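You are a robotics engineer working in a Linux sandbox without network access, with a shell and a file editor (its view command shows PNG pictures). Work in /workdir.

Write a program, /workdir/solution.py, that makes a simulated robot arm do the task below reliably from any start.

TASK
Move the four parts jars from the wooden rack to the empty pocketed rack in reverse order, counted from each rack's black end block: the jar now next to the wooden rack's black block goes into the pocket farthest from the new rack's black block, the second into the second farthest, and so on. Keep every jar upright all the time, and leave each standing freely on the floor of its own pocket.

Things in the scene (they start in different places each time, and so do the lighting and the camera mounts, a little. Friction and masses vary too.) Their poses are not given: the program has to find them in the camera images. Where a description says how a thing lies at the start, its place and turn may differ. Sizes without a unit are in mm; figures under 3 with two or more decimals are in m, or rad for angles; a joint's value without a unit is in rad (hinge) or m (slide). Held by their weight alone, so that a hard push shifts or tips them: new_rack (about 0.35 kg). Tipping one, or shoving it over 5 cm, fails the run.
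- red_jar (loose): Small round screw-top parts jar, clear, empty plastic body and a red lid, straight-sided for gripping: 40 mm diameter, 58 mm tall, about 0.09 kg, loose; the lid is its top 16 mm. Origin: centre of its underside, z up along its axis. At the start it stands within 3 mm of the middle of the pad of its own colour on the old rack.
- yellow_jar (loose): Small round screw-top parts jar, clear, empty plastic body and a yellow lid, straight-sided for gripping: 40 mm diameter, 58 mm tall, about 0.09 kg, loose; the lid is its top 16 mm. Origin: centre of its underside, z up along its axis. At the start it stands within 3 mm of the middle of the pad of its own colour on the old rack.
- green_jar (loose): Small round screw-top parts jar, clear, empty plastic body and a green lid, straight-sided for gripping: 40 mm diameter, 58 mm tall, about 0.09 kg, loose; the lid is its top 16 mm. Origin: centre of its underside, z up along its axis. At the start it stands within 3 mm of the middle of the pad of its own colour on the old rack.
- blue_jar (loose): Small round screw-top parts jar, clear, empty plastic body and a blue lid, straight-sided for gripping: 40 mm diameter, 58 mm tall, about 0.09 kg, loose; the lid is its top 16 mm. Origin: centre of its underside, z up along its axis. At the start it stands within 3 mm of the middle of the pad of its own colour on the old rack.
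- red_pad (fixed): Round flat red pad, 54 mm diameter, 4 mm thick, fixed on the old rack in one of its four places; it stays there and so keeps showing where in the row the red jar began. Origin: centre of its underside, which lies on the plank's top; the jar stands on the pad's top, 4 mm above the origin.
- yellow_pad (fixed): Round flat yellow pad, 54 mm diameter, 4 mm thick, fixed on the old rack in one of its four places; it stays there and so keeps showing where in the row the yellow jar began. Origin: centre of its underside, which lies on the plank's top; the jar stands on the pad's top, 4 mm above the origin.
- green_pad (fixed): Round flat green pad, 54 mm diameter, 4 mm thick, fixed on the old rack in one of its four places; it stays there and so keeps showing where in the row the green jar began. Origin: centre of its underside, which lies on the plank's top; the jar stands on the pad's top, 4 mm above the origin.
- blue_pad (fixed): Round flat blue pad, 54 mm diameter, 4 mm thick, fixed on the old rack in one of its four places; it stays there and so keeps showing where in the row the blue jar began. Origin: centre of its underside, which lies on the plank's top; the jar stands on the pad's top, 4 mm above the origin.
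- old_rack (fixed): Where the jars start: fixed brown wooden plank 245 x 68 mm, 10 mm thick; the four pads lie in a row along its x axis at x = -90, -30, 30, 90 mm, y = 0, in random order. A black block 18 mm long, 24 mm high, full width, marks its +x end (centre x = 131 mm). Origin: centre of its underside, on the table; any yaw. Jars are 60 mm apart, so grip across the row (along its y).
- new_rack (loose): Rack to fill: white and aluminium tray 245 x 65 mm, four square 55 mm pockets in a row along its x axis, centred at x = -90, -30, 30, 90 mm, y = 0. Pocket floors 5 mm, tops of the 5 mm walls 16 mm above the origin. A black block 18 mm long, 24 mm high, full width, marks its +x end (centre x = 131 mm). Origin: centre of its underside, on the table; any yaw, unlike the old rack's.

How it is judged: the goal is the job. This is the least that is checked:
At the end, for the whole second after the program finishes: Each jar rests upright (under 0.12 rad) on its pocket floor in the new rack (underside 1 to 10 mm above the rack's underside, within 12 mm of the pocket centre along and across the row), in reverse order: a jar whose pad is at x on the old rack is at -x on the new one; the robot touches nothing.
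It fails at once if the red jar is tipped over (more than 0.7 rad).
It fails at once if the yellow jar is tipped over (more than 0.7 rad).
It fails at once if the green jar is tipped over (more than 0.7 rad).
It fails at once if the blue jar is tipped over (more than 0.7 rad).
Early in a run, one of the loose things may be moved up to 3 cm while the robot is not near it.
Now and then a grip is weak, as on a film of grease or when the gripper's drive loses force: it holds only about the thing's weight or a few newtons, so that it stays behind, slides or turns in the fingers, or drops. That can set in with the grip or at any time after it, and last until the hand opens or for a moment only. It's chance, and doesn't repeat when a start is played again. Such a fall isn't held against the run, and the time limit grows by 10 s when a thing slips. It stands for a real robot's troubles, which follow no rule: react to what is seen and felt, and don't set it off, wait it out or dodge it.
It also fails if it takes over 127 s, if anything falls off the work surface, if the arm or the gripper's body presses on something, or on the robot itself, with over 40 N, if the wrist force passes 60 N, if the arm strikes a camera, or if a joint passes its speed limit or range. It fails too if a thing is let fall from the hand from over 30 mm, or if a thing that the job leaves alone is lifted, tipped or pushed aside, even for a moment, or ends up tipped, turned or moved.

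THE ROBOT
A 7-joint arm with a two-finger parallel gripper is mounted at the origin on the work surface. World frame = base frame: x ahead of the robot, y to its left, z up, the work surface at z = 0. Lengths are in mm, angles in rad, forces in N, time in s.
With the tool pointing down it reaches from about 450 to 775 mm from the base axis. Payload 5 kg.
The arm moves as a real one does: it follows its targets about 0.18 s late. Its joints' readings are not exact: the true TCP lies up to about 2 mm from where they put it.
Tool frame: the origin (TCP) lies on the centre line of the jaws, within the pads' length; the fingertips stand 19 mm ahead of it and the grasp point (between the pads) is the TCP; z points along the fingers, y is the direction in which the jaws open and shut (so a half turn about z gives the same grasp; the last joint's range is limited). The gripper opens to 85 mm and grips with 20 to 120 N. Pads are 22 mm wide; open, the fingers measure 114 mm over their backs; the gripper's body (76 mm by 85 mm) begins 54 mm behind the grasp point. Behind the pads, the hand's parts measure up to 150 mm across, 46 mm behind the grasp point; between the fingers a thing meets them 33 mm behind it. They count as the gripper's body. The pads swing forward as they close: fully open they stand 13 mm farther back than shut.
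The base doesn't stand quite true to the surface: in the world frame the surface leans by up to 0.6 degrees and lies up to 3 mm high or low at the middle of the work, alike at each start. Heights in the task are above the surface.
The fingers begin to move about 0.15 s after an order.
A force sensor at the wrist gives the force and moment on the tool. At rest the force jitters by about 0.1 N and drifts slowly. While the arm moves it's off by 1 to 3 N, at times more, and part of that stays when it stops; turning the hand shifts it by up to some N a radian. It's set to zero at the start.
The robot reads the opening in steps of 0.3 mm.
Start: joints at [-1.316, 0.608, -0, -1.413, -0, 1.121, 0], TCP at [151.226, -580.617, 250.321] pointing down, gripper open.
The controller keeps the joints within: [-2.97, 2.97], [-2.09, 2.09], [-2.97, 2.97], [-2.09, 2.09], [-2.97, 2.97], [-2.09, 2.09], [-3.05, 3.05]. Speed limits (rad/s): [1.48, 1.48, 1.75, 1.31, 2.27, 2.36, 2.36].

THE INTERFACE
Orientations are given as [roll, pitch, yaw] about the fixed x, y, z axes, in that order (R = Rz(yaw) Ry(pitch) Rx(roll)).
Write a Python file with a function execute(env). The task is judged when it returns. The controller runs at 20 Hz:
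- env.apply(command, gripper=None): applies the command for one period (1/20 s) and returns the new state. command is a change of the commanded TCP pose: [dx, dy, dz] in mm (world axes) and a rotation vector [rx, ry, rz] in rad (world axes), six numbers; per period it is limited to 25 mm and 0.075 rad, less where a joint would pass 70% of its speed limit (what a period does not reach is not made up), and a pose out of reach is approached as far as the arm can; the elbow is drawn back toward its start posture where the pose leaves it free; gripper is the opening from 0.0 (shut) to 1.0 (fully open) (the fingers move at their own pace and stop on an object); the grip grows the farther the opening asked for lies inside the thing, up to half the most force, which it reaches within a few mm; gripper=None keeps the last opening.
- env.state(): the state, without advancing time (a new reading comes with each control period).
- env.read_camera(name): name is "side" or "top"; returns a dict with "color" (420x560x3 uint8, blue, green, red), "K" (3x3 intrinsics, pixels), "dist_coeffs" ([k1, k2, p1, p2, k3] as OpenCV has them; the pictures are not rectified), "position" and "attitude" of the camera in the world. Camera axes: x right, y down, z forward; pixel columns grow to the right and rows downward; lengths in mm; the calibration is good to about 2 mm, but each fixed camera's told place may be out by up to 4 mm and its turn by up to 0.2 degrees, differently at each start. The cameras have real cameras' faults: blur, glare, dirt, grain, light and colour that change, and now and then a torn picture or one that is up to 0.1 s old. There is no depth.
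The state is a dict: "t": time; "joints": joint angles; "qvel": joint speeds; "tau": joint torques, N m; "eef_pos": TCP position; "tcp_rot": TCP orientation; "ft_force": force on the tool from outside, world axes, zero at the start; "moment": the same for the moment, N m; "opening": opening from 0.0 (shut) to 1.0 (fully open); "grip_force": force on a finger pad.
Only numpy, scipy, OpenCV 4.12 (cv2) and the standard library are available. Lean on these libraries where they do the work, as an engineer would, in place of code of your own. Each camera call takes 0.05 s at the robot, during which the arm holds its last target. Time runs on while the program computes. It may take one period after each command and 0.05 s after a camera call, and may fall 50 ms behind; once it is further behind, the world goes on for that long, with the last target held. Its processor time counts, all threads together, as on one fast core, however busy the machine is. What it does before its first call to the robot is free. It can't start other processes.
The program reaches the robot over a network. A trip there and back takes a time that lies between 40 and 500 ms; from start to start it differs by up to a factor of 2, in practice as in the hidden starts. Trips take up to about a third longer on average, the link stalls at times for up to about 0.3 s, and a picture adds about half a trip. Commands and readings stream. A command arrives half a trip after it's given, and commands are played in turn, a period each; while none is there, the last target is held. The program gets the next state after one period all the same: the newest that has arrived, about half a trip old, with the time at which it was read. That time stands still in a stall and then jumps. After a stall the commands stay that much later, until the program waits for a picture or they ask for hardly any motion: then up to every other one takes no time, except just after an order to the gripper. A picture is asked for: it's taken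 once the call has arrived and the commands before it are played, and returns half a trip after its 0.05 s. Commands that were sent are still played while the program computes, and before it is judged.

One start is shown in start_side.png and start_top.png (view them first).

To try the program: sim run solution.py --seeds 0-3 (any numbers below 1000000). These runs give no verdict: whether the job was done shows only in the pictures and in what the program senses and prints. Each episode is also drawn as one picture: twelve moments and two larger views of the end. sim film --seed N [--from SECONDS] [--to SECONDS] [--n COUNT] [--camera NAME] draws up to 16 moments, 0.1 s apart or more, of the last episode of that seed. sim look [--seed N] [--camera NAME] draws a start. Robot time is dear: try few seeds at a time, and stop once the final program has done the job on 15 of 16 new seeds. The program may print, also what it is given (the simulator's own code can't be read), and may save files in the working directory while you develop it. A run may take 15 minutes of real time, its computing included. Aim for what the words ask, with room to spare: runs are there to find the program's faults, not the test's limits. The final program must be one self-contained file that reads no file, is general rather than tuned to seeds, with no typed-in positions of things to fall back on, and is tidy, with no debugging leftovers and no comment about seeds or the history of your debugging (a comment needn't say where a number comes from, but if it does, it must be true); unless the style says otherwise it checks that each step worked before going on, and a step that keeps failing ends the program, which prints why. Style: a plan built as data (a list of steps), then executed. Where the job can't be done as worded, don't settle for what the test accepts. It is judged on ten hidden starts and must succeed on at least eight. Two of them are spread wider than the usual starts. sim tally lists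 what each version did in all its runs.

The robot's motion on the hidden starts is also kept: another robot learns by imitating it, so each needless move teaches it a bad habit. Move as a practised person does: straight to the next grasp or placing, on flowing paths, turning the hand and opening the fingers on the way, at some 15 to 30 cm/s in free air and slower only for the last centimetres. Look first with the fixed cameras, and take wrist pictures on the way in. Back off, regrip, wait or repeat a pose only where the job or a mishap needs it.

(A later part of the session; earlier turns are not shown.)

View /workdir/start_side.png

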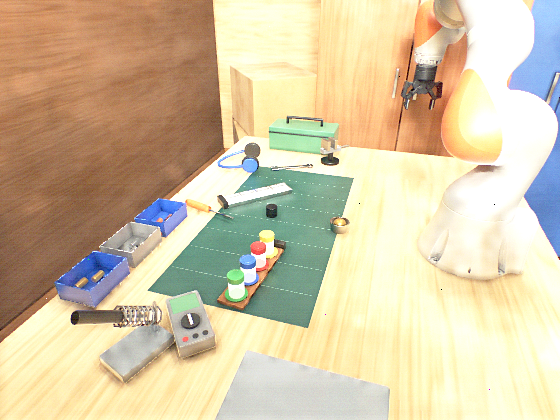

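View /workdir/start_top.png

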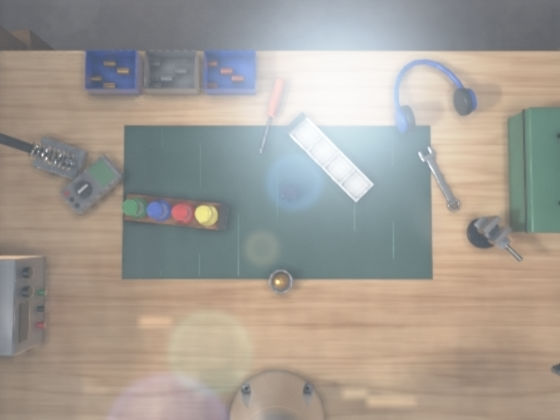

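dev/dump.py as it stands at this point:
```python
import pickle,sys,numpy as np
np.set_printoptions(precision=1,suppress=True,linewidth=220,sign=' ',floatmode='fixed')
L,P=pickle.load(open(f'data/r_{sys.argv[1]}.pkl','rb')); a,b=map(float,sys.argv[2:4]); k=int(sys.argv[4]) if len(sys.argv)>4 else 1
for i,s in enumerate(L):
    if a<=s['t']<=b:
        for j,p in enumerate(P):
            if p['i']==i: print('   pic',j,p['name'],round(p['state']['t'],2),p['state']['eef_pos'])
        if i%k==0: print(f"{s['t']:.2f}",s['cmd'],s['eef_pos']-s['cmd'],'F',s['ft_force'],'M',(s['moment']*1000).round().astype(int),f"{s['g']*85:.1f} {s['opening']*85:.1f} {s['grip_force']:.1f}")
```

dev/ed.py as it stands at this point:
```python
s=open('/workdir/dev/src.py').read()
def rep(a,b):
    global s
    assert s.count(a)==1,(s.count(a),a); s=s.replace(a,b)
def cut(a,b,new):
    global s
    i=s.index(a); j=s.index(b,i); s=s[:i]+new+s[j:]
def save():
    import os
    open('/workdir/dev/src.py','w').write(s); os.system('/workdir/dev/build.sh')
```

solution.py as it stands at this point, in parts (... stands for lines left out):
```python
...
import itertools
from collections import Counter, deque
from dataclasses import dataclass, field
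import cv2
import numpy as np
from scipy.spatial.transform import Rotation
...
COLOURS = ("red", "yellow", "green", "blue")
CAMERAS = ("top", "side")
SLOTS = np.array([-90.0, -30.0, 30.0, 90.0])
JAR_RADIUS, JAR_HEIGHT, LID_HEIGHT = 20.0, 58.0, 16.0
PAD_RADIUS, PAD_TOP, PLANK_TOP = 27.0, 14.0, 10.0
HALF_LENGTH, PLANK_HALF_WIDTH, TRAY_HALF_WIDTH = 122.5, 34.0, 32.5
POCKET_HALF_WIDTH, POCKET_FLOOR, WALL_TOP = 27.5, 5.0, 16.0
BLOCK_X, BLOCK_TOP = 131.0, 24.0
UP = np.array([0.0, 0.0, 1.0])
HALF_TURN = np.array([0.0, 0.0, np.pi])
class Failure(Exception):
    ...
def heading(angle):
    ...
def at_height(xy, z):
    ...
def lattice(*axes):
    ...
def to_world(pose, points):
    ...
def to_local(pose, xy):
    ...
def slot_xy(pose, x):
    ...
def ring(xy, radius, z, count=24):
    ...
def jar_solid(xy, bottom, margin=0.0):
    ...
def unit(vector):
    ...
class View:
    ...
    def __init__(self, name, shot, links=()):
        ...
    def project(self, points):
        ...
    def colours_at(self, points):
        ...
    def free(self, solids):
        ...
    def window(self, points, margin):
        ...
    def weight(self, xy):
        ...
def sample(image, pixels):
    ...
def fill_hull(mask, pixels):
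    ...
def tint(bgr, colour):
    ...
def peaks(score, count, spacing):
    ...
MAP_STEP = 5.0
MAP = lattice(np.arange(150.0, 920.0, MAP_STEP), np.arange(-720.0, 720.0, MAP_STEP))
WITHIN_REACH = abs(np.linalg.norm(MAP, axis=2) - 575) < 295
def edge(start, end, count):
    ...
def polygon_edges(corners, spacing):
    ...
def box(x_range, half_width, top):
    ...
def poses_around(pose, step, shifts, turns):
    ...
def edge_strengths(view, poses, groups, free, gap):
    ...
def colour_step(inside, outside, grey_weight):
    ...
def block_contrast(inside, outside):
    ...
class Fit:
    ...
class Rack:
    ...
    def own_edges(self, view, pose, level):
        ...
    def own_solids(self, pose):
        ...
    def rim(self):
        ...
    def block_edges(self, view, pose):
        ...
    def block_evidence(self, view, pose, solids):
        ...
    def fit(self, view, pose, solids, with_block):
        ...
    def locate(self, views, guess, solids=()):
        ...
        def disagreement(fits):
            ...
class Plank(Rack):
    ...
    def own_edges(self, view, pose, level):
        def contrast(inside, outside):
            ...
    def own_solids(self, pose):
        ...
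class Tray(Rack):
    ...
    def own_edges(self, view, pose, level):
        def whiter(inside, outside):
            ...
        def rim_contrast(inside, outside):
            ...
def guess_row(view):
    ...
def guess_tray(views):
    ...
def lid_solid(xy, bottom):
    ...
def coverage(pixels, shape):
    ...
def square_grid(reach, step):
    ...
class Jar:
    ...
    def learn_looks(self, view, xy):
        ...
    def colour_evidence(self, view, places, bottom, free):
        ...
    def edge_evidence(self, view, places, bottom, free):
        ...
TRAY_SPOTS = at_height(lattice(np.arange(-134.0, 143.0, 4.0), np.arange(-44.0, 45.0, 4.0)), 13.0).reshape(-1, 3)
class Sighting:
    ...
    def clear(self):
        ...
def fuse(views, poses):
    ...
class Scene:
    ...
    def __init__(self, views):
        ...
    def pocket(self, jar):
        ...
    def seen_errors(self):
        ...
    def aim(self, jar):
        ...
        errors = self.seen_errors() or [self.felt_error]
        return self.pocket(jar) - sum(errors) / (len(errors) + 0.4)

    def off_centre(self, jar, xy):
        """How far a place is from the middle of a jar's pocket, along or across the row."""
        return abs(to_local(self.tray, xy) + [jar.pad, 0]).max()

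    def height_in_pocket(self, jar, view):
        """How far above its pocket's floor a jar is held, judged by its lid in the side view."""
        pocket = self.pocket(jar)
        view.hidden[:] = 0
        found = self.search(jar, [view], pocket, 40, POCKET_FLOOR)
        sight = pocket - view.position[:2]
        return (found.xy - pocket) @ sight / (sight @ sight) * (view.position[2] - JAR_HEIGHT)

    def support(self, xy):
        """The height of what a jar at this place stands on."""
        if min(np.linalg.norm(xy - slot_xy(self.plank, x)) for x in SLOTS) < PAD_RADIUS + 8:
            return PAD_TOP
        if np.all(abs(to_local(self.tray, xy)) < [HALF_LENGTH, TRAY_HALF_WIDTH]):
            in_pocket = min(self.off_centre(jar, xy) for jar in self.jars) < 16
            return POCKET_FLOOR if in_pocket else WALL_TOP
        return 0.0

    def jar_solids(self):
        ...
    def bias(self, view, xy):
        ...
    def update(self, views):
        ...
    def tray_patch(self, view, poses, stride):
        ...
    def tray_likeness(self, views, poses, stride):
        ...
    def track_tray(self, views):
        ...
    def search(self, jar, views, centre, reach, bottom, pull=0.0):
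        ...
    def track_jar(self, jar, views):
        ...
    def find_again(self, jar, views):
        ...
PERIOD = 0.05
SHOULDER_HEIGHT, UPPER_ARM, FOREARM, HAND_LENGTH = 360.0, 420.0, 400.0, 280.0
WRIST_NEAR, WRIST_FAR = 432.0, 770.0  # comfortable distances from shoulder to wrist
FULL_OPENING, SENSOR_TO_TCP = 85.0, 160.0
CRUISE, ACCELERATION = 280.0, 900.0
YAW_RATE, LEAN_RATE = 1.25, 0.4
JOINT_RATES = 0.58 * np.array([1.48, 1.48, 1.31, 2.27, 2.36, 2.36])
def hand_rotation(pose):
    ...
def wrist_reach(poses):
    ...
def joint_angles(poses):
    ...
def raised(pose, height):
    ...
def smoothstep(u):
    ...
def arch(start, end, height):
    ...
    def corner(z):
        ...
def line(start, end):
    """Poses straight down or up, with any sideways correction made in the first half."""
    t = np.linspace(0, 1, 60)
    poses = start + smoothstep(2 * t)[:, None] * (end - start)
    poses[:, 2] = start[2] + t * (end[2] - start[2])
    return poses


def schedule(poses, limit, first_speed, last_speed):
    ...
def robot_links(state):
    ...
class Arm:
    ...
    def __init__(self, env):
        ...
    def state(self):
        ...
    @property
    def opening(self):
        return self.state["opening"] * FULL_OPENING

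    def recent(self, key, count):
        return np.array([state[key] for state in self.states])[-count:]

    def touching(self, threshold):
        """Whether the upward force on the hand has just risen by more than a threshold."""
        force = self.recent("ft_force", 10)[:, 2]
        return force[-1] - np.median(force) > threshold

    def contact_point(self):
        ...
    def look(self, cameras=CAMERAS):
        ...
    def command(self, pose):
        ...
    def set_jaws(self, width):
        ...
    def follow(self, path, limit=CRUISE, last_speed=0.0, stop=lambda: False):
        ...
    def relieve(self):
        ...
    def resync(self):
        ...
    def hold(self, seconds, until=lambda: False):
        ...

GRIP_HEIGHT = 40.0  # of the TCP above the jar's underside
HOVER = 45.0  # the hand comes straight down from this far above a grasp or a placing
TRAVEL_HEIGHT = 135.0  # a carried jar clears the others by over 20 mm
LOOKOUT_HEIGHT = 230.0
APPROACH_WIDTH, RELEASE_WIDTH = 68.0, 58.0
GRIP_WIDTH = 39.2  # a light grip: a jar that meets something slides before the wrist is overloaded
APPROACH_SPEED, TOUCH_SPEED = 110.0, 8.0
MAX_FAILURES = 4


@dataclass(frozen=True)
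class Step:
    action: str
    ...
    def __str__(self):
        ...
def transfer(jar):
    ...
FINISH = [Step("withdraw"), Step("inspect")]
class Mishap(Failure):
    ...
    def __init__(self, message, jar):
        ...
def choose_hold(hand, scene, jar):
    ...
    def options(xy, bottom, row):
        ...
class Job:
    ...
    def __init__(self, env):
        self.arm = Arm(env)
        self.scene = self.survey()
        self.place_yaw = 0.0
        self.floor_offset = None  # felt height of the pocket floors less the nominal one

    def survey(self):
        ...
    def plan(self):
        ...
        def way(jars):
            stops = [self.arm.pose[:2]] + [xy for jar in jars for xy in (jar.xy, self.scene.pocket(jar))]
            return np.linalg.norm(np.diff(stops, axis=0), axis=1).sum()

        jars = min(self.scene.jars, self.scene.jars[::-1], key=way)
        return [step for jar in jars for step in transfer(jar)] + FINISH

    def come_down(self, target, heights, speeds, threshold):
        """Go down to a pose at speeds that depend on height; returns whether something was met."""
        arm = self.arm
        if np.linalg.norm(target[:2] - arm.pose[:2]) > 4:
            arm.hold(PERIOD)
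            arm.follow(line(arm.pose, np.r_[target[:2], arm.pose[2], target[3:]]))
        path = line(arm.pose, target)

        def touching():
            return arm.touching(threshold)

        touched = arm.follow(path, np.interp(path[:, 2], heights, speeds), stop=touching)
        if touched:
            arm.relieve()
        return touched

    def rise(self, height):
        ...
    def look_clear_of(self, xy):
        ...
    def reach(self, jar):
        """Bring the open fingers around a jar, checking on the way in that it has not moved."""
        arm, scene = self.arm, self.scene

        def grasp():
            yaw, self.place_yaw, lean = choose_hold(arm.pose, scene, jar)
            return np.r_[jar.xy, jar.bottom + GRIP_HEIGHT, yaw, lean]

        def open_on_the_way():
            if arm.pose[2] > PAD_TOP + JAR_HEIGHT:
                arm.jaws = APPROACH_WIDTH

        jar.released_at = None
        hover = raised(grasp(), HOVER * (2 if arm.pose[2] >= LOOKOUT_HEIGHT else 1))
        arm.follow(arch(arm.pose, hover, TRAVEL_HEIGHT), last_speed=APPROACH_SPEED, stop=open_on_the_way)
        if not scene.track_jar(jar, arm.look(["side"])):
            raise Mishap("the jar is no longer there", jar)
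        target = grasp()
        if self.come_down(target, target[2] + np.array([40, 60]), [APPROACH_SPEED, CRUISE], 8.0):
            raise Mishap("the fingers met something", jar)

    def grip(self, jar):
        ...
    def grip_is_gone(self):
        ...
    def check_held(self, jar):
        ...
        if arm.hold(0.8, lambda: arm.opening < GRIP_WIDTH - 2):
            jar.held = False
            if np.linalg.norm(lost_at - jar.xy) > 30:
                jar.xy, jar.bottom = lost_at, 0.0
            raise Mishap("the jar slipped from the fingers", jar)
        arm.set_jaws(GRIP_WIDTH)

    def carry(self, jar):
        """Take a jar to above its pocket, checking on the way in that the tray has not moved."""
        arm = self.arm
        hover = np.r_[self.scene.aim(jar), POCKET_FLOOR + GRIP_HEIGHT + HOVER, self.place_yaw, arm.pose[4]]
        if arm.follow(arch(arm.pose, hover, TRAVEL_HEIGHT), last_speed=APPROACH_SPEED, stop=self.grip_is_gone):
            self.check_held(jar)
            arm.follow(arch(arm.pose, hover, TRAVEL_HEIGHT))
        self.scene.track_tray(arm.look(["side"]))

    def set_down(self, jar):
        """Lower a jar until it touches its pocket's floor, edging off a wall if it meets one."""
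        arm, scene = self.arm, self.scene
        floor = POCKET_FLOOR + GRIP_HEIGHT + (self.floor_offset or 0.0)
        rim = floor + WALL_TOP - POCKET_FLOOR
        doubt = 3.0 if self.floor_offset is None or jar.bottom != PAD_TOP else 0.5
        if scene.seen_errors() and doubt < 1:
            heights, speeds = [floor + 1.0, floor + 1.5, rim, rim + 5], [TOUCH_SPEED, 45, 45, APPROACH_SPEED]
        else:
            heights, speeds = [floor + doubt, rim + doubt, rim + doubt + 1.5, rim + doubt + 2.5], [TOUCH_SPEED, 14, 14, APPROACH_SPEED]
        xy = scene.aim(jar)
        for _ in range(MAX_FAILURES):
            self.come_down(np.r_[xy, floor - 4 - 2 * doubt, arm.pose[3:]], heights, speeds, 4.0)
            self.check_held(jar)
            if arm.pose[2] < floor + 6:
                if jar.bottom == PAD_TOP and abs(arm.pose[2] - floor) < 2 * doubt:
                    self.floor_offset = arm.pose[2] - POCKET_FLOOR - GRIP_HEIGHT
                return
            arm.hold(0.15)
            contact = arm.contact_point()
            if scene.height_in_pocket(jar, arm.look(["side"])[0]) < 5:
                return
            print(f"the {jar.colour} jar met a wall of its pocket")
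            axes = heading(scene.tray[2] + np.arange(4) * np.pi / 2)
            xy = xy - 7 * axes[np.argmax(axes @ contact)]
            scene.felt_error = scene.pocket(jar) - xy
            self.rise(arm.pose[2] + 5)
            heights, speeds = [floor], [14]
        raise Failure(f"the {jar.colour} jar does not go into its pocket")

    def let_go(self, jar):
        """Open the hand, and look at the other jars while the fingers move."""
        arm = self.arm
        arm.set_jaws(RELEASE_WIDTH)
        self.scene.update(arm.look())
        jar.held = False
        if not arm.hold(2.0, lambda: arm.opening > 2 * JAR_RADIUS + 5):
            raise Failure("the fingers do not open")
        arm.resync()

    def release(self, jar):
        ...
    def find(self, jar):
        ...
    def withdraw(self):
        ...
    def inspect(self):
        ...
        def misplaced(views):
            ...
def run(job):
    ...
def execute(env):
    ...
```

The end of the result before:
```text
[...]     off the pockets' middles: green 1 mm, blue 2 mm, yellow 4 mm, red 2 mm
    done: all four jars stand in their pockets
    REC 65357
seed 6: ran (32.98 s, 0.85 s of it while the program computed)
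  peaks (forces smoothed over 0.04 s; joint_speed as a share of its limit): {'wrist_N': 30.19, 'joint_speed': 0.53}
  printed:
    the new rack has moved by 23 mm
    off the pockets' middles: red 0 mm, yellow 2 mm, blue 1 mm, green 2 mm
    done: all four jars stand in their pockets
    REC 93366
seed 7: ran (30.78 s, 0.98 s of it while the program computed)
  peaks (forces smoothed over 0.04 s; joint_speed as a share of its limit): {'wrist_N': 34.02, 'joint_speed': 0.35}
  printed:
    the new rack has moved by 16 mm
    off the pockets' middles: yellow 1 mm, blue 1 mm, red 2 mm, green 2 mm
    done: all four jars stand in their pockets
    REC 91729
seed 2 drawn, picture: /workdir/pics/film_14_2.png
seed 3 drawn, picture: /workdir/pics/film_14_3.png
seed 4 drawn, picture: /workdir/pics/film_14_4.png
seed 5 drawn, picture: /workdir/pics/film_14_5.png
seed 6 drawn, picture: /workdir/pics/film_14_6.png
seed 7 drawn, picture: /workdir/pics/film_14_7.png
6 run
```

```bash
cd /workdir; for k in 99006 89364 359 65357 93366 91729; do echo == $k; grep -E "touch|placing|RESYNC" data/r_$k.txt | cut -c1-60 | tr '\n' ';'; echo; grep "^tray 0" data/r_$k.txt | awk '$2<0.88'; done
cat > dev/t4.py <<'E'
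import sys,pickle,time; sys.path.insert(0,'.')
from solution import *
np.set_printoptions(precision=1,suppress=True,linewidth=200)
for k in sys.argv[1:]:
    L,P=pickle.load(open(f'data/r_{k}.pkl','rb')); mk=lambda p:View(p['name'],p,robot_links(p['state']))
    sc=Scene([mk(p) for p in P[:2]]); H=[]; G=[]
    for c in range(4):
        g=P[3+6*c:5+6*c]; jar=min(sc.jars,key=lambda j:np.linalg.norm(j.xy-g[0]['state']['eef_pos'][:2])); jar.held=True; sc.update([mk(p) for p in g])
        H.append(sc.height_in_pocket(jar,mk(P[7+6*c]))); jar.held=False; jar.xy=sc.pocket(jar); jar.bottom=5
        f=np.array([s['grip_force'] for s in L[g[0]['i']+8:P[5+6*c]['i']+5]]); G+=[f.min(),f.max()]
    print(k,np.array(H),np.array(G))
E
python3 dev/t4.py 19482 38318 99006 89364 359 65357 93366 91729 | grep -v moved; python3 dev/dump.py 359 13.5 15.5
```

```text
== 99006
touch 0.055 [ 701.76 -134.33   45.06    0.35    0.  ];placing error [1.2  1.63] in pocket [-1.68 -1.13];touch -0.370 [ 644.49 -155.94   44.69    0.35    0.  ];placing error [ 2.   -1.52] in pocket [-0.16  2.91];touch -0.420 [ 587.61 -175.27   44.26    0.35    0.  ];placing error [ 0.86 -1.81] in pocket [1.08 1.59];touch -0.389 [ 531.33 -195.17   43.88    0.35    0.  ];
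tray 0.688 0.974 1.452 [14.3 10.   0. ]
== 89364
touch 1.715 [493.08 188.04  46.72   1.     0.  ];placing error [ 1.69 -2.85] in pocket [1.49 2.95];touch 0.122 [524.19 240.63  46.84   1.     0.  ];placing error [ 1.77 -3.17] in pocket [0.65 1.09];touch -0.127 [556.26 291.66  46.71   1.     0.  ];placing error [ 2.4 -4.5] in pocket [1.16 1.87];touch 0.121 [588.28 342.81  46.83   1.     0.  ];
tray 0.378 0.974 2.000 [21.3 -8.   0. ]
== 359
touch 0.398 [621.6  -78.87  45.4    1.09   0.  ];placing error [0.56 2.27] in pocket [-2.27 -0.55];touch -0.401 [ 593.57 -133.75   45.      1.09    0.  ];placing error [ 0.17 -1.05] in pocket [2.48 1.03];touch -0.412 [ 566.03 -185.89   44.59    1.09    0.  ];placing error [ 0.42 -0.18] in pocket [0.56 0.42];touch -0.396 [ 538.36 -238.95   44.19    1.09    0.  ];
tray 0.475 0.976 1.302 [18.  -8.7  0. ]
tray 0.867 0.877 0.326 [ 0.  -2.4  0. ]
tray 0.862 0.862 0.474 [0. 0. 0.]
== 65357
touch 2.849 [701.15 216.02  47.85   0.29   0.  ];placing error [3.08 0.35] in pocket [-3.06  0.54];touch -0.381 [641.4  198.8   47.47   0.29   0.  ];placing error [-0.36 -0.87] in pocket [2.78 0.35];touch -0.422 [584.92 182.29  47.05   0.29   0.  ];placing error [ 0.05 -1.2 ] in pocket [1.32 0.63];touch -0.320 [527.69 165.61  46.73   0.29   0.  ];
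tray 0.040 0.966 1.000 [-26.3  12.    0. ]
tray 0.863 0.874 0.421 [2.7 0.7 0. ]
== 93366
touch -0.083 [641.22   2.28  44.92  -1.07   0.  ];placing error [ 1.69 -0.56] in pocket [1.32 1.2 ];touch -0.112 [669.34 -49.66  44.8   -1.06   0.  ];placing error [ 3.66 -0.1 ] in pocket [0.94 2.29];touch -0.116 [ 697.64 -102.13   44.69   -1.06    0.  ];placing error [ 3.93 -1.07] in pocket [1.52 1.09];touch -0.102 [ 726.46 -154.25   44.59   -1.06    0.  ];
tray 0.450 0.959 1.463 [22.7  -2.    0.01]
tray 0.782 0.796 0.418 [ 1.3 -2.6  0. ]
tray 0.832 0.836 0.316 [ 0.    0.   -0.01]
tray 0.837 0.850 0.400 [ 0.    0.   -0.01]
tray 0.827 0.831 0.444 [ 0.    0.   -0.01]
== 91729
touch 1.926 [494.74 205.64  46.93  -1.12   0.  ];placing error [ 1.   -1.61] in pocket [-1.89 -0.2 ];touch -0.044 [468.   260.85  46.88  -1.12   0.  ];placing error [ 1.12 -1.51] in pocket [-0.5  -0.21];touch -0.058 [441.81 315.07  46.82  -1.12   0.  ];placing error [ 0.75 -1.76] in pocket [-0.36  0.32];touch -0.337 [415.82 369.27  46.49  -1.12   0.  ];
tray 0.461 0.968 2.000 [-14.3  -7.    0. ]
19482 [ 1.2 -0.6 -0.1 -4.6] [13.3 13.3 13.3 13.3 13.2 13.2 13.2 13.2]
38318 [ 0.4  0.5 -0.   0.9] [13.1 13.1 13.1 13.1 13.  13.1 13.1 13.1]
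99006 [ 2.4  2.1  0.6 -8.5] [13.2 13.2 13.2 13.2 13.2 13.2 13.3 13.3]
89364 [ 4.1  5.1  7.2 16.2] [12.9 13.  13.  13.  13.  13.  13.  13.1]
359 [  1.5   2.4   3.5 -15.2] [13.1 13.1 13.1 13.1 13.2 13.2 13.2 13.2]
65357 [-12.    2.6   2.7   1. ] [12.8 12.9 12.9 12.9 12.9 12.9 12.9 13. ]
93366 [ 1.6 -0.2  2.2 -0.4] [13.3 13.3 13.3 13.3 13.3 13.3 13.3 13.3]
91729 [3.1 1.6 0.5 1.5] [12.9 12.9 12.9 12.9 13.  13.  13.  13. ]
13.50 [ 593.6 -133.7   73.9] [-0.3  1.2 18.6] F [ 0.6  0.0 -0.3] M [-18 -32  14] 39.2 39.4 13.1
13.55 [ 593.6 -133.7   68.6] [-0.1  0.7 21.1] F [ 1.5  0.1 -0.0] M [  4 -45  14] 39.2 39.4 13.1
13.60 [ 593.6 -133.7   63.2] [  0.0   0.5  22.9] F [ 1.0  0.4 -0.4] M [  9 -40  20] 39.2 39.4 13.1
13.65 [ 593.6 -133.7   58.6] [  0.1   0.3  23.2] F [ 0.8  0.6 -0.7] M [ 11 -40  18] 39.2 39.4 13.1
13.70 [ 593.6 -133.7   55.9] [  0.1   0.2  21.2] F [ 0.9  0.9 -0.7] M [  4 -36  13] 39.2 39.4 13.1
13.75 [ 593.6 -133.7   53.7] [  0.1   0.1  18.5] F [ 0.8 -0.5 -1.0] M [  2 -42  13] 39.2 39.4 13.1
13.80 [ 593.6 -133.7   51.5] [  0.0   0.1  16.0] F [ 1.4 -0.2 -1.5] M [ 12 -49  18] 39.2 39.4 13.1
13.85 [ 593.6 -133.7   49.3] [-0.0  0.0 14.0] F [ 1.3  0.2 -1.3] M [  8 -35  17] 39.2 39.4 13.1
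13.90 [ 593.6 -133.7   47.2] [-0.0  0.1 12.6] F [ 1.4  0.9 -1.4] M [ 18 -37  18] 39.2 39.4 13.1
13.95 [ 593.6 -133.7   46.2] [-0.0  0.0 10.5] F [ 1.1  0.3 -1.3] M [  8 -30  14] 39.2 39.4 13.1
14.00 [ 593.6 -133.7   45.8] [-0.0  0.0  8.2] F [ 1.4  0.9 -0.4] M [ 10 -55  20] 39.2 39.4 13.1
14.05 [ 593.6 -133.7   45.4] [-0.0  0.0  6.2] F [ 1.1  0.8 -0.9] M [  3 -34  13] 39.2 39.4 13.1
14.10 [ 593.6 -133.7   45.0] [-0.1  0.0  4.6] F [ 1.5  0.9 -1.4] M [  4 -37  14] 39.2 39.4 13.1
14.15 [ 593.6 -133.7   44.6] [-0.1  0.0  3.6] F [ 1.5  0.7 -1.0] M [ 10 -34  16] 39.2 39.4 13.1
14.20 [ 593.6 -133.7   44.2] [-0.1  0.0  2.9] F [ 1.2  0.2 -0.9] M [ 13 -40  14] 39.2 39.4 13.1
14.25 [ 593.6 -133.7   43.8] [-0.1  0.0  2.5] F [ 1.5  0.5 -1.4] M [ 26 -40  13] 39.2 39.4 13.1
14.30 [ 593.6 -133.7   43.5] [-0.1  0.0  2.2] F [ 1.0  0.6 -1.4] M [ 16 -32  11] 39.2 39.4 13.1
14.35 [ 593.6 -133.7   43.1] [-0.0  0.0  2.1] F [ 1.0  0.6 -0.9] M [ 22 -35  15] 39.2 39.4 13.1
14.40 [ 593.6 -133.7   42.7] [-0.1 -0.0  2.0] F [-2.8  0.3 14.1] M [  72  809   14] 39.2 39.4 14.3
14.45 [ 593.6 -133.7   45.0] [-0.0 -0.0 -0.4] F [-6.9  1.7 26.6] M [  321  1634    15] 39.2 39.4 15.4
14.50 [ 593.6 -133.7   45.0] [ 0.1 -0.0 -0.6] F [-8.9  2.5 33.2] M [  540  2093    29] 58.0 39.4 15.9
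   pic 12 top 14.65 [ 593.7 -133.8   44.7]
   pic 13 side 14.8 [ 593.6 -133.8   44.8]
14.93 [ 593.6 -133.7   45.0] [-0.0  0.0 -0.1] F [ 1.4  0.6  0.2] M [  8 -39  18] 58.0 58.1 0.0
14.97 [ 593.6 -133.7   46.1] [ 0.0  0.0 -1.2] F [ 1.4  0.4  0.2] M [ 11 -40  13] 58.0 58.1 0.0
15.03 [ 593.6 -133.7   49.5] [-0.0  0.0 -4.5] F [ 1.5  0.2  0.2] M [  8 -42  17] 58.0 58.1 0.0
15.07 [ 593.6 -133.7   55.0] [-0.0  0.0 -9.9] F [ 1.3  0.3 -0.2] M [  5 -44  15] 58.0 58.1 0.0
15.12 [ 593.6 -133.7   62.8] [ -0.1   0.0 -17.2] F [ 1.6  0.5 -0.8] M [  5 -48  20] 58.0 58.1 0.0
15.18 [ 593.6 -133.7   72.8] [ -0.1   0.0 -25.8] F [ 1.3  0.7 -1.8] M [ 14 -33  10] 58.0 58.1 0.0
15.22 [ 593.6 -133.7   84.9] [ -0.1   0.0 -35.0] F [ 1.4  0.3 -1.7] M [ 21 -32  11] 68.0 58.1 0.0
15.28 [ 593.6 -133.4   95.9] [ -0.2  -0.3 -41.4] F [ 1.4 -0.8 -1.2] M [ 17 -44  14] 68.0 58.1 0.0
15.32 [ 593.7 -131.3  105.2] [ -0.3  -2.5 -44.2] F [ 2.3  0.1 -2.4] M [ 12 -35   9] 68.0 58.1 0.0
15.38 [ 594.0 -127.3  113.0] [ -0.4  -6.5 -43.7] F [ 1.9 -0.2 -1.0] M [  0 -36  16] 68.0 58.1 0.0
15.43 [ 594.4 -121.3  119.6] [ -0.7 -12.2 -41.1] F [ 1.2  0.3  0.5] M [-16 -37  15] 68.0 61.6 0.0
15.47 [ 594.9 -113.2  125.3] [ -1.0 -19.5 -37.4] F [ 0.9 -0.2  0.2] M [-31 -52  19] 68.0 67.5 0.0
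```

```bash
cd /workdir/dev; python3 - <<'E'
from ed import *
cut("    def height_in_pocket","    def support","")
cut("    def set_down(","    def let_go(",'''    def set_down(self, jar):
        """Lower a jar until it touches its pocket's floor, edging off a wall if it meets one."""
        arm, scene = self.arm, self.scene
        floor = POCKET_FLOOR + GRIP_HEIGHT + (self.floor_offset or 0.0)
        rim = floor + WALL_TOP - POCKET_FLOOR
        held_true = jar.bottom == PAD_TOP and not self.grip_wavered
        sure = held_true and self.floor_offset is not None and scene.seen_errors()
        if sure:
            profile = {floor + 0.5: TOUCH_SPEED, floor + 1: 45, rim: 45, rim + 5: APPROACH_SPEED}
        elif held_true:
            profile = {floor + 2: TOUCH_SPEED, floor + 3: FEEL_SPEED, rim + 4.5: FEEL_SPEED, rim + 5: APPROACH_SPEED}
        else:
            profile = {floor + 2: TOUCH_SPEED, floor + 3: FEEL_SPEED}
        xy = scene.aim(jar)
        for _ in range(MAX_FAILURES):
            touched = self.come_down(np.r_[xy, floor - (3 if sure else 7), arm.pose[3:]], profile, 3.5)
            self.check_held(jar)
            height = arm.pose[2] - floor
            trace("touch", touched, height, arm.pose, self.grip_wavered)
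            if touched and held_true and height < 6:
                self.floor_offset = arm.pose[2] - POCKET_FLOOR - GRIP_HEIGHT
            # A jar that has slid down in the fingers meets the floor early.
            if not 6 <= height <= 16 or self.grip_wavered:
                return
            print(f"the {jar.colour} jar met a wall of its pocket")
            arm.hold(0.15)
            axes = heading(scene.tray[2] + np.arange(4) * np.pi / 2)
            trace("contact", axes @ arm.contact_point())
            xy = xy - 7 * axes[np.argmax(axes @ arm.contact_point())]
            if held_true:
                scene.felt_error = scene.pocket(jar) - xy
            self.rise(arm.pose[2] + 5)
        raise Failure(f"the {jar.colour} jar does not go into its pocket")

''')
cut("    def come_down(","    def rise(",'''    def come_down(self, target, profile, threshold):
        """Go down to a pose at speeds given as {height: speed}; returns whether something was met."""
        arm = self.arm

        def touching():
            if arm.link_stalled():
                arm.hold(1.0, lambda: not arm.link_stalled())
            return arm.touching(threshold)

        if np.linalg.norm(target[:2] - arm.pose[:2]) > 4:
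            arm.hold(PERIOD)
            arm.follow(line(arm.pose, np.r_[target[:2], arm.pose[2], target[3:]]))
        path = line(arm.pose, target)
        touched = arm.follow(path, np.interp(path[:, 2], *zip(*profile.items())), stop=touching)
        if touched:
            arm.relieve()
        return touched

''')
rep("self.come_down(target, target[2] + np.array([40, 60]), [APPROACH_SPEED, CRUISE], 8.0)","self.come_down(target, {target[2] + 40: APPROACH_SPEED, target[2] + 60: 180}, 8.0)")
rep("    def touching(self, threshold):",'''    def link_stalled(self):
        return np.ptp(self.recent("t", 3)) == 0

    def touching(self, threshold):''')
rep("APPROACH_SPEED, TOUCH_SPEED = 110.0, 8.0","APPROACH_SPEED, FEEL_SPEED, TOUCH_SPEED = 110.0, 13.0, 7.0")
rep("t = np.linspace(0, 1, 60)","t = np.linspace(0, 1, 120)")
cut("    def carry(","    def set_down(",'''    def carry(self, jar):
        """Take a jar to above its pocket, checking on the way in that the tray has not moved."""
        arm, forces = self.arm, []

        def lost():
            forces.append(arm.state["grip_force"])
            return self.grip_is_gone()

        hover = np.r_[self.scene.aim(jar), POCKET_FLOOR + GRIP_HEIGHT + HOVER, self.place_yaw, arm.pose[4]]
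        if arm.follow(arch(arm.pose, hover, TRAVEL_HEIGHT), last_speed=APPROACH_SPEED, stop=lost):
            self.check_held(jar)
            arm.follow(arch(arm.pose, hover, TRAVEL_HEIGHT))
        self.grip_wavered = np.ptp(forces[3:] or forces) > 0.8
        trace("forces", min(forces), max(forces))
        self.scene.track_tray(arm.look(["side"]))

''')
rep("        self.place_yaw = 0.0\n","        self.place_yaw = 0.0\n        self.grip_wavered = False  # the pad force changed on the way, so the jar may have slid\n")
save()
E
cd ..; cat > dev/inj.py <<'E'

import os
class Inj:
    def __init__(s,env): s.env=env; s.sched=[]
    def state(s): return s.env.state()
    def read_camera(s,n): return s.env.read_camera(n)
    def apply(s,c,gripper=None):
        g=s.sched.pop(0) if s.sched else None
        return s.env.apply(c,gripper=gripper if g is None else g/85)
_carry=Job.carry; _aim=Scene.aim; _sd=Job.set_down; ST={}
def carry(self,jar):
    f=ST['f'].pop(0) if ST['f'] else None; print('inject',f); ST['off']=np.zeros(2)
    if f and f[0] in('open','blind'): ST['inj'].sched=[None]*f[1]+[f[3]]*f[2]
    if f and f[0]=='aim': ST['off']=f[1]*heading(self.scene.tray[2])+f[2]*heading(self.scene.tray[2]+np.pi/2); self.floor_offset=None
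    _carry(self,jar)
    if f and f[0]=='blind': self.grip_wavered=False
Job.carry=carry; Scene.aim=lambda s,j:_aim(s,j)+ST['off']
_ex2=execute
def execute(env):
    ST['inj']=Inj(env); ST['f']=list(FAULTS); _ex2(ST['inj'])
E
(cat dev/traced.py dev/inj.py; echo "FAULTS=[('open',0,12,44),('aim',0,11),('open',12,1,40.3),('open',16,8,46),None,('blind',12,1,40.3)]") > dev/exp3.py; sim run dev/exp3.py --seeds 3; grep -v -E "^(jar|tray)" data/r_89364.txt
```

```text
seed 3: ran (29.97 s, 0.97 s of it while the program computed)
  peaks (forces smoothed over 0.04 s; joint_speed as a share of its limit): {'wrist_N': 33.98, 'joint_speed': 0.37}
  printed:
    the new rack has moved by 23 mm
    inject ('open', 0, 12, 44)
    carry (red jar): the jar slipped from the fingers; trying again
    inject ('aim', 0, 11)
    the red jar met a wall of its pocket
    inject ('open', 12, 1, 40.3)
    inject ('open', 16, 8, 46)
    carry (yellow jar): the jar slipped from the fingers; trying again
    stopped: the yellow jar is nowhere to be seen upright
    REC 89364
seed 3 drawn, picture: /workdir/pics/film_15_3.png
1 run
reach (red jar) 0.000
grip (red jar) 3.983
carry (red jar) 4.458
find (red jar) 5.367
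stayed Sighting(xy=array([ 468.92, -131.55]), match=array([0.45], dtype=float32), in_sight=array([0.99], dtype=float32)) [0.06 0.74]
reach (red jar) 5.908
grip (red jar) 7.100
carry (red jar) 7.600
forces 12.724 13.134
set down (red jar) 9.400
touch True 12.704 [502.35 182.11  57.7    1.     0.  ] False
contact [  1.5   10.93  -1.5  -10.93]
touch True 1.605 [496.45 185.88  46.6    1.     0.  ] False
release (red jar) 12.483
reach (blue jar) 12.967
grip (blue jar) 15.308
placing error [ 1.92 -3.49] in pocket [1.91 7.5 ]
carry (blue jar) 15.775
forces 0.000 13.036
set down (blue jar) 17.667
touch True 12.814 [524.02 241.09  59.42   1.     0.  ] True
release (blue jar) 20.467
reach (yellow jar) 20.933
grip (yellow jar) 23.383
placing error [ 0.72 -3.6 ] in pocket [1.28 0.05]
carry (yellow jar) 23.842
find (yellow jar) 25.350
again yellow Sighting(xy=array([547.88, 163.32]), match=array([-1.  ,  0.87], dtype=float32), in_sight=array([1.  , 0.95], dtype=float32)) 0.000
again yellow Sighting(xy=array([548.16, 162.69]), match=array([-1.  ,  0.88], dtype=float32), in_sight=array([1.  , 0.96], dtype=float32)) 0.000
```

```bash
cd /workdir; python3 dev/dump.py 89364 16.3 17.0;python3 dev/dump.py 89364 20.2 20.7; python3 dev/dump.py 89364 24.5 25.4; sim film --seed 3 --from 24.5 --to 26 --n 9
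```

View /workdir/pics/film_15_3.png

```text
16.32 [523.0 -76.0 128.3] [  0.2 -24.6 -32.2] F [-0.2 -2.0 -1.5] M [-77   9  -6] 39.2 39.4 13.0
16.37 [523.0 -63.5 132.0] [  0.2 -34.6 -29.2] F [-1.1 -2.3 -0.5] M [-92  11  -4] 39.2 39.4 13.0
16.42 [523.1 -49.9 134.1] [  0.2 -43.8 -23.9] F [-2.6 -2.6 -0.3] M [-102   11   -2] 39.2 39.4 13.0
16.47 [523.1 -36.2 134.9] [  0.2 -51.2 -18.2] F [-0.6 -2.4 -1.6] M [-122   10   -3] 39.2 39.4 13.0
16.52 [523.2 -22.4 135.0] [  0.3 -56.5 -12.8] F [-1.4 -2.6 -0.8] M [-107    9   -4] 39.2 39.4 13.0
16.57 [523.2  -8.7 135.0] [  0.3 -60.1  -8.5] F [ 0.2 -1.8  0.5] M [-80   9  -2] 39.2 39.4 13.0
16.62 [ 523.3    5.1  135.0] [  0.5 -60.3  -5.0] F [-1.2 -0.3  1.2] M [-47  15  -2] 39.2 40.2 0.0
16.67 [ 523.3   18.8  135.0] [  0.5 -63.7  -3.3] F [-1.1 -1.7  0.2] M [-27  27  -1] 39.2 39.4 9.1
16.73 [ 523.4   32.5  135.0] [  0.6 -62.3  -1.9] F [-0.4 -1.6 -0.5] M [-23  16  -4] 39.2 39.4 10.1
16.77 [ 523.4   46.3  135.0] [  0.6 -62.8  -1.1] F [ 0.5 -0.9 -2.0] M [-27   6  -5] 39.2 39.4 10.1
16.82 [ 523.4   60.0  135.0] [  0.6 -63.1  -0.7] F [ 0.2 -0.4 -3.2] M [-13  11   0] 39.2 39.4 10.1
16.88 [ 523.5   73.8  135.0] [  0.6 -63.3  -0.4] F [ 0.2  1.5 -3.3] M [-9 11 -4] 39.2 39.4 10.1
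16.93 [ 523.5   87.5  135.0] [  0.6 -63.4  -0.3] F [-0.7  1.8 -0.8] M [-11  -1  -6] 39.2 39.4 10.1
16.97 [ 523.6  101.3  135.0] [  0.6 -65.7  -0.2] F [-0.4  0.2 -0.4] M [-9  6  3] 39.2 39.4 10.1
20.22 [ 524.0  241.1   58.7] [-0.0 -0.0  3.1] F [-0.8 -0.3 -1.5] M [-3 13  1] 39.2 39.4 10.1
20.27 [ 524.0  241.1   58.0] [-0.0 -0.0  3.0] F [-0.8 -0.4 -1.6] M [-6 10  3] 39.2 39.4 10.1
20.32 [ 524.0  241.1   57.4] [-0.0 -0.0  3.1] F [-1.1 -0.0 -1.8] M [-2 16 13] 39.2 39.4 10.1
20.37 [ 524.0  241.1   56.7] [-0.0 -0.0  3.1] F [-0.9 -0.0 -1.5] M [  0  10  11] 39.2 39.4 10.1
20.43 [ 524.0  241.1   56.1] [-0.0 -0.0  3.0] F [-4.2 -2.4 18.7] M [-403  846    7] 39.2 39.4 11.7
20.47 [ 524.0  241.1   59.4] [ 0.1  0.0 -0.5] F [-6.7 -2.8 23.5] M [-542 1130  -18] 39.2 39.4 12.1
20.52 [ 524.0  241.1   59.4] [ 0.2  0.1 -1.0] F [-6.7 -1.2 26.6] M [-204 1302    6] 58.0 39.4 12.6
24.55 [572.5 -10.7 134.9] [  3.0 -49.4 -17.5] F [-0.2 -1.5 -0.4] M [-121    5    1] 39.2 39.4 13.0
24.60 [ 571.8    3.0  135.0] [  3.3 -54.4 -12.2] F [-0.2 -2.2  1.1] M [-100    3   -5] 39.2 39.4 13.0
24.64 [ 571.0   16.7  135.0] [  3.6 -59.6  -8.7] F [ 0.2 -2.4  0.0] M [-76   0  -6] 39.2 39.4 13.0
24.70 [ 570.3   30.3  135.0] [  3.8 -59.9  -5.1] F [ 1.8 -3.5  0.3] M [-54   4  -5] 39.2 39.4 13.0
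24.75 [ 569.6   44.0  135.0] [  3.9 -61.1  -3.1] F [ 0.8 -1.2 -0.6] M [-29   5   1] 39.2 39.4 13.0
24.80 [ 568.9   57.7  135.0] [  4.0 -61.9  -1.9] F [-0.7 -0.8 -0.6] M [-21   9   3] 39.2 39.4 13.0
24.85 [ 568.2   71.4  135.0] [  4.0 -62.4  -1.2] F [ 0.1 -0.4 -2.2] M [-11  13   6] 39.2 39.4 13.0
24.90 [ 567.5   85.0  135.0] [  4.0 -62.7  -0.7] F [ 0.4 -0.5  0.6] M [-12   5  -3] 39.2 44.2 0.0
24.94 [ 566.7   98.7  135.0] [  4.2 -65.1  -0.4] F [-0.4 -0.6  0.5] M [-17   3   1] 39.2 45.8 0.0
25.00 [ 566.0  112.4  135.0] [  4.1 -63.0  -0.2] F [-0.2  1.3  0.7] M [-8 17  4] 39.2 46.1 0.0
25.05 [ 566.0  112.4  135.0] [  3.4 -49.4  -0.1] F [ 1.2  1.5  0.6] M [-1  5 -1] 35.2 46.1 0.0
25.10 [ 566.0  112.4  135.0] [  2.7 -35.8  -0.1] F [ 0.3  1.7 -0.3] M [ 30  11   1] 35.2 46.1 0.0
25.14 [ 566.0  112.4  135.0] [  2.1 -25.4  -0.1] F [-0.0  2.9 -0.4] M [147   8  -2] 35.2 46.1 0.0
25.20 [ 566.0  112.4  135.0] [  1.3 -14.6  -0.0] F [-0.9  3.0  0.3] M [ 139   22    5] 35.2 46.1 0.0
25.24 [ 566.0  112.4  135.0] [ 0.9 -9.7 -0.0] F [ 0.1  2.5 -0.7] M [ 100   19    1] 35.2 46.1 0.0
25.29 [ 566.0  112.4  135.0] [ 0.5 -5.9 -0.0] F [ 0.4  1.2 -0.3] M [ 60  10   1] 35.2 42.6 0.0
25.35 [ 566.0  112.4  135.0] [ 0.3 -3.2 -0.0] F [-0.4  0.1 -0.5] M [ 28  14   2] 35.2 35.6 0.0
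25.40 [ 566.0  112.4  136.1] [ 0.2 -1.9 -1.1] F [-0.4  0.4 -0.3] M [ 20  16   8] 68.0 35.3 0.0
picture: /workdir/pics/part_2_3.png
```

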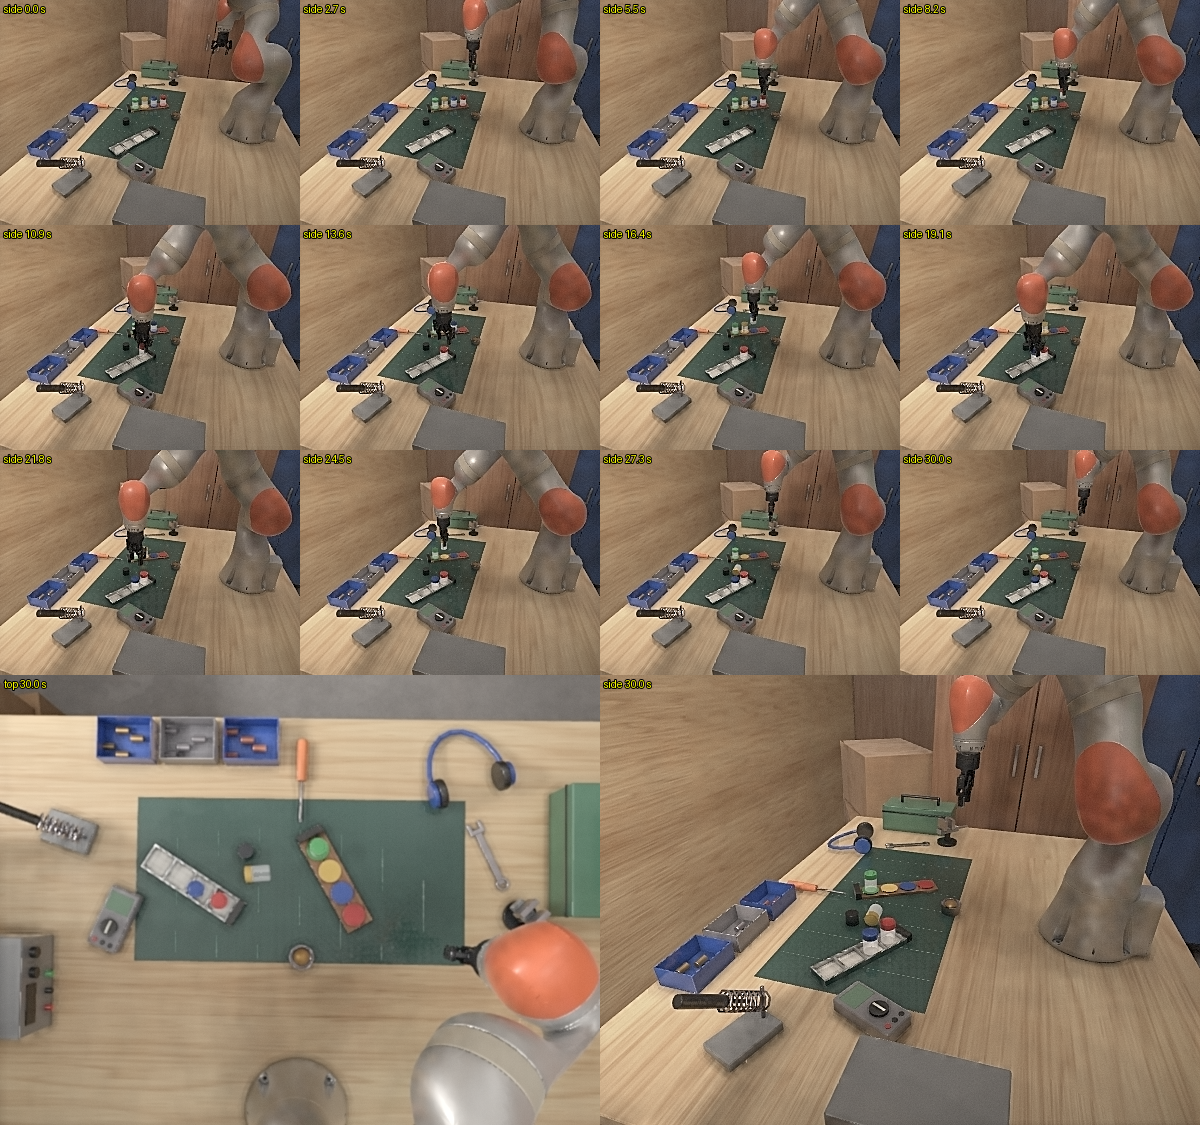

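View /workdir/pics/part_2_3.png

```bash
cd /workdir; sim run dev/traced.py --seeds 18,32,77,9,12,29
```

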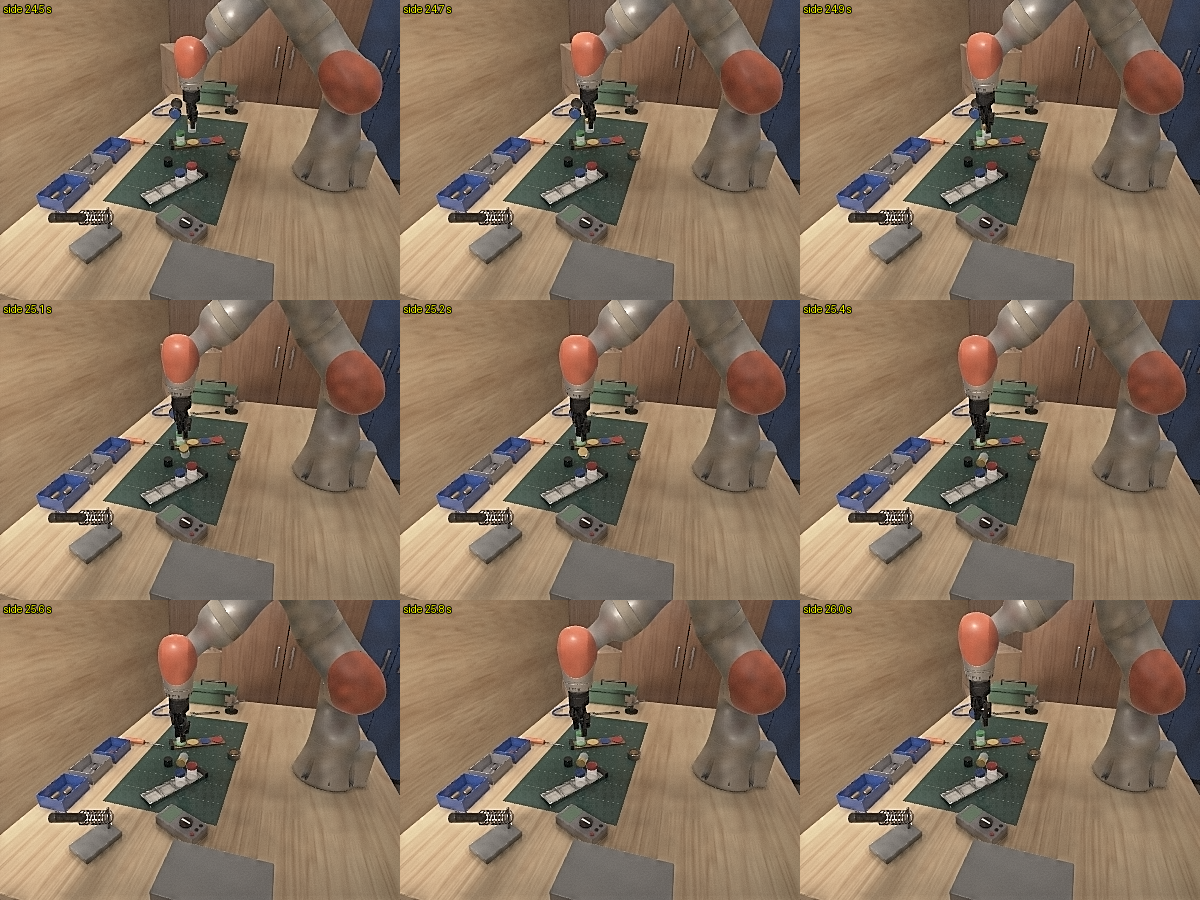

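```text
seed 18: ran (30.59 s, 0.93 s of it while the program computed)
  peaks (forces smoothed over 0.04 s; joint_speed as a share of its limit): {'wrist_N': 29.9, 'joint_speed': 0.39}
  printed:
    the new rack has moved by 29 mm
    off the pockets' middles: yellow 1 mm, red 1 mm, blue 1 mm, green 1 mm
    done: all four jars stand in their pockets
    REC 30465
seed 32: ran (30.04 s, 1.05 s of it while the program computed)
  peaks (forces smoothed over 0.04 s; joint_speed as a share of its limit): {'wrist_N': 28.07, 'joint_speed': 0.56}
  printed:
    the new rack has moved by 26 mm
    off the pockets' middles: yellow 1 mm, blue 0 mm, red 1 mm, green 0 mm
    done: all four jars stand in their pockets
    REC 71487
seed 77: ran (32.55 s, 0.71 s of it while the program computed)
  peaks (forces smoothed over 0.04 s; joint_speed as a share of its limit): {'wrist_N': 21.23, 'joint_speed': 0.56}
  printed:
    the new rack has moved by 26 mm
    off the pockets' middles: red 1 mm, yellow 2 mm, green 5 mm, blue 6 mm
    done: all four jars stand in their pockets
    REC 43007
seed 9: ran (41.18 s, 1.27 s of it while the program computed)
  peaks (forces smoothed over 0.04 s; joint_speed as a share of its limit): {'wrist_N': 27.77, 'joint_speed': 0.57}
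  printed:
    the new rack has moved by 19 mm
    the yellow jar met a wall of its pocket
    the yellow jar met a wall of its pocket
    the new rack has moved by 19 mm
    the new rack has moved by 20 mm
    inspect: the yellow jar is not in its pocket; trying again
    stopped: the yellow jar is nowhere to be seen upright
    REC 62173
seed 12: ran (35.36 s, 0.9 s of it while the program computed)
  peaks (forces smoothed over 0.04 s; joint_speed as a share of its limit): {'wrist_N': 29.78, 'joint_speed': 0.57}
  printed:
    the new rack has moved by 16 mm
    off the pockets' middles: red 2 mm, yellow 1 mm, green 3 mm, blue 3 mm
    done: all four jars stand in their pockets
    REC 21429
seed 29: ran (40.89 s, 1.09 s of it while the program computed)
  peaks (forces smoothed over 0.04 s; joint_speed as a share of its limit): {'wrist_N': 29.4, 'joint_speed': 0.49}
  printed:
    the new rack has moved by 29 mm
    the new rack has moved by 9 mm
    the new rack has moved by 14 mm
    the new rack has moved by 18 mm
    inspect: the blue jar is not in its pocket; trying again
    stopped: the blue jar is nowhere to be seen upright
    REC 54827
seed 9 drawn, picture: /workdir/pics/film_21_9.png
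seed 12 drawn, picture: /workdir/pics/film_21_12.png
seed 18 drawn, picture: /workdir/pics/film_21_18.png
seed 29 drawn, picture: /workdir/pics/film_21_29.png
seed 32 drawn, picture: /workdir/pics/film_21_32.png
seed 77 drawn, picture: /workdir/pics/film_21_77.png
6 run
```

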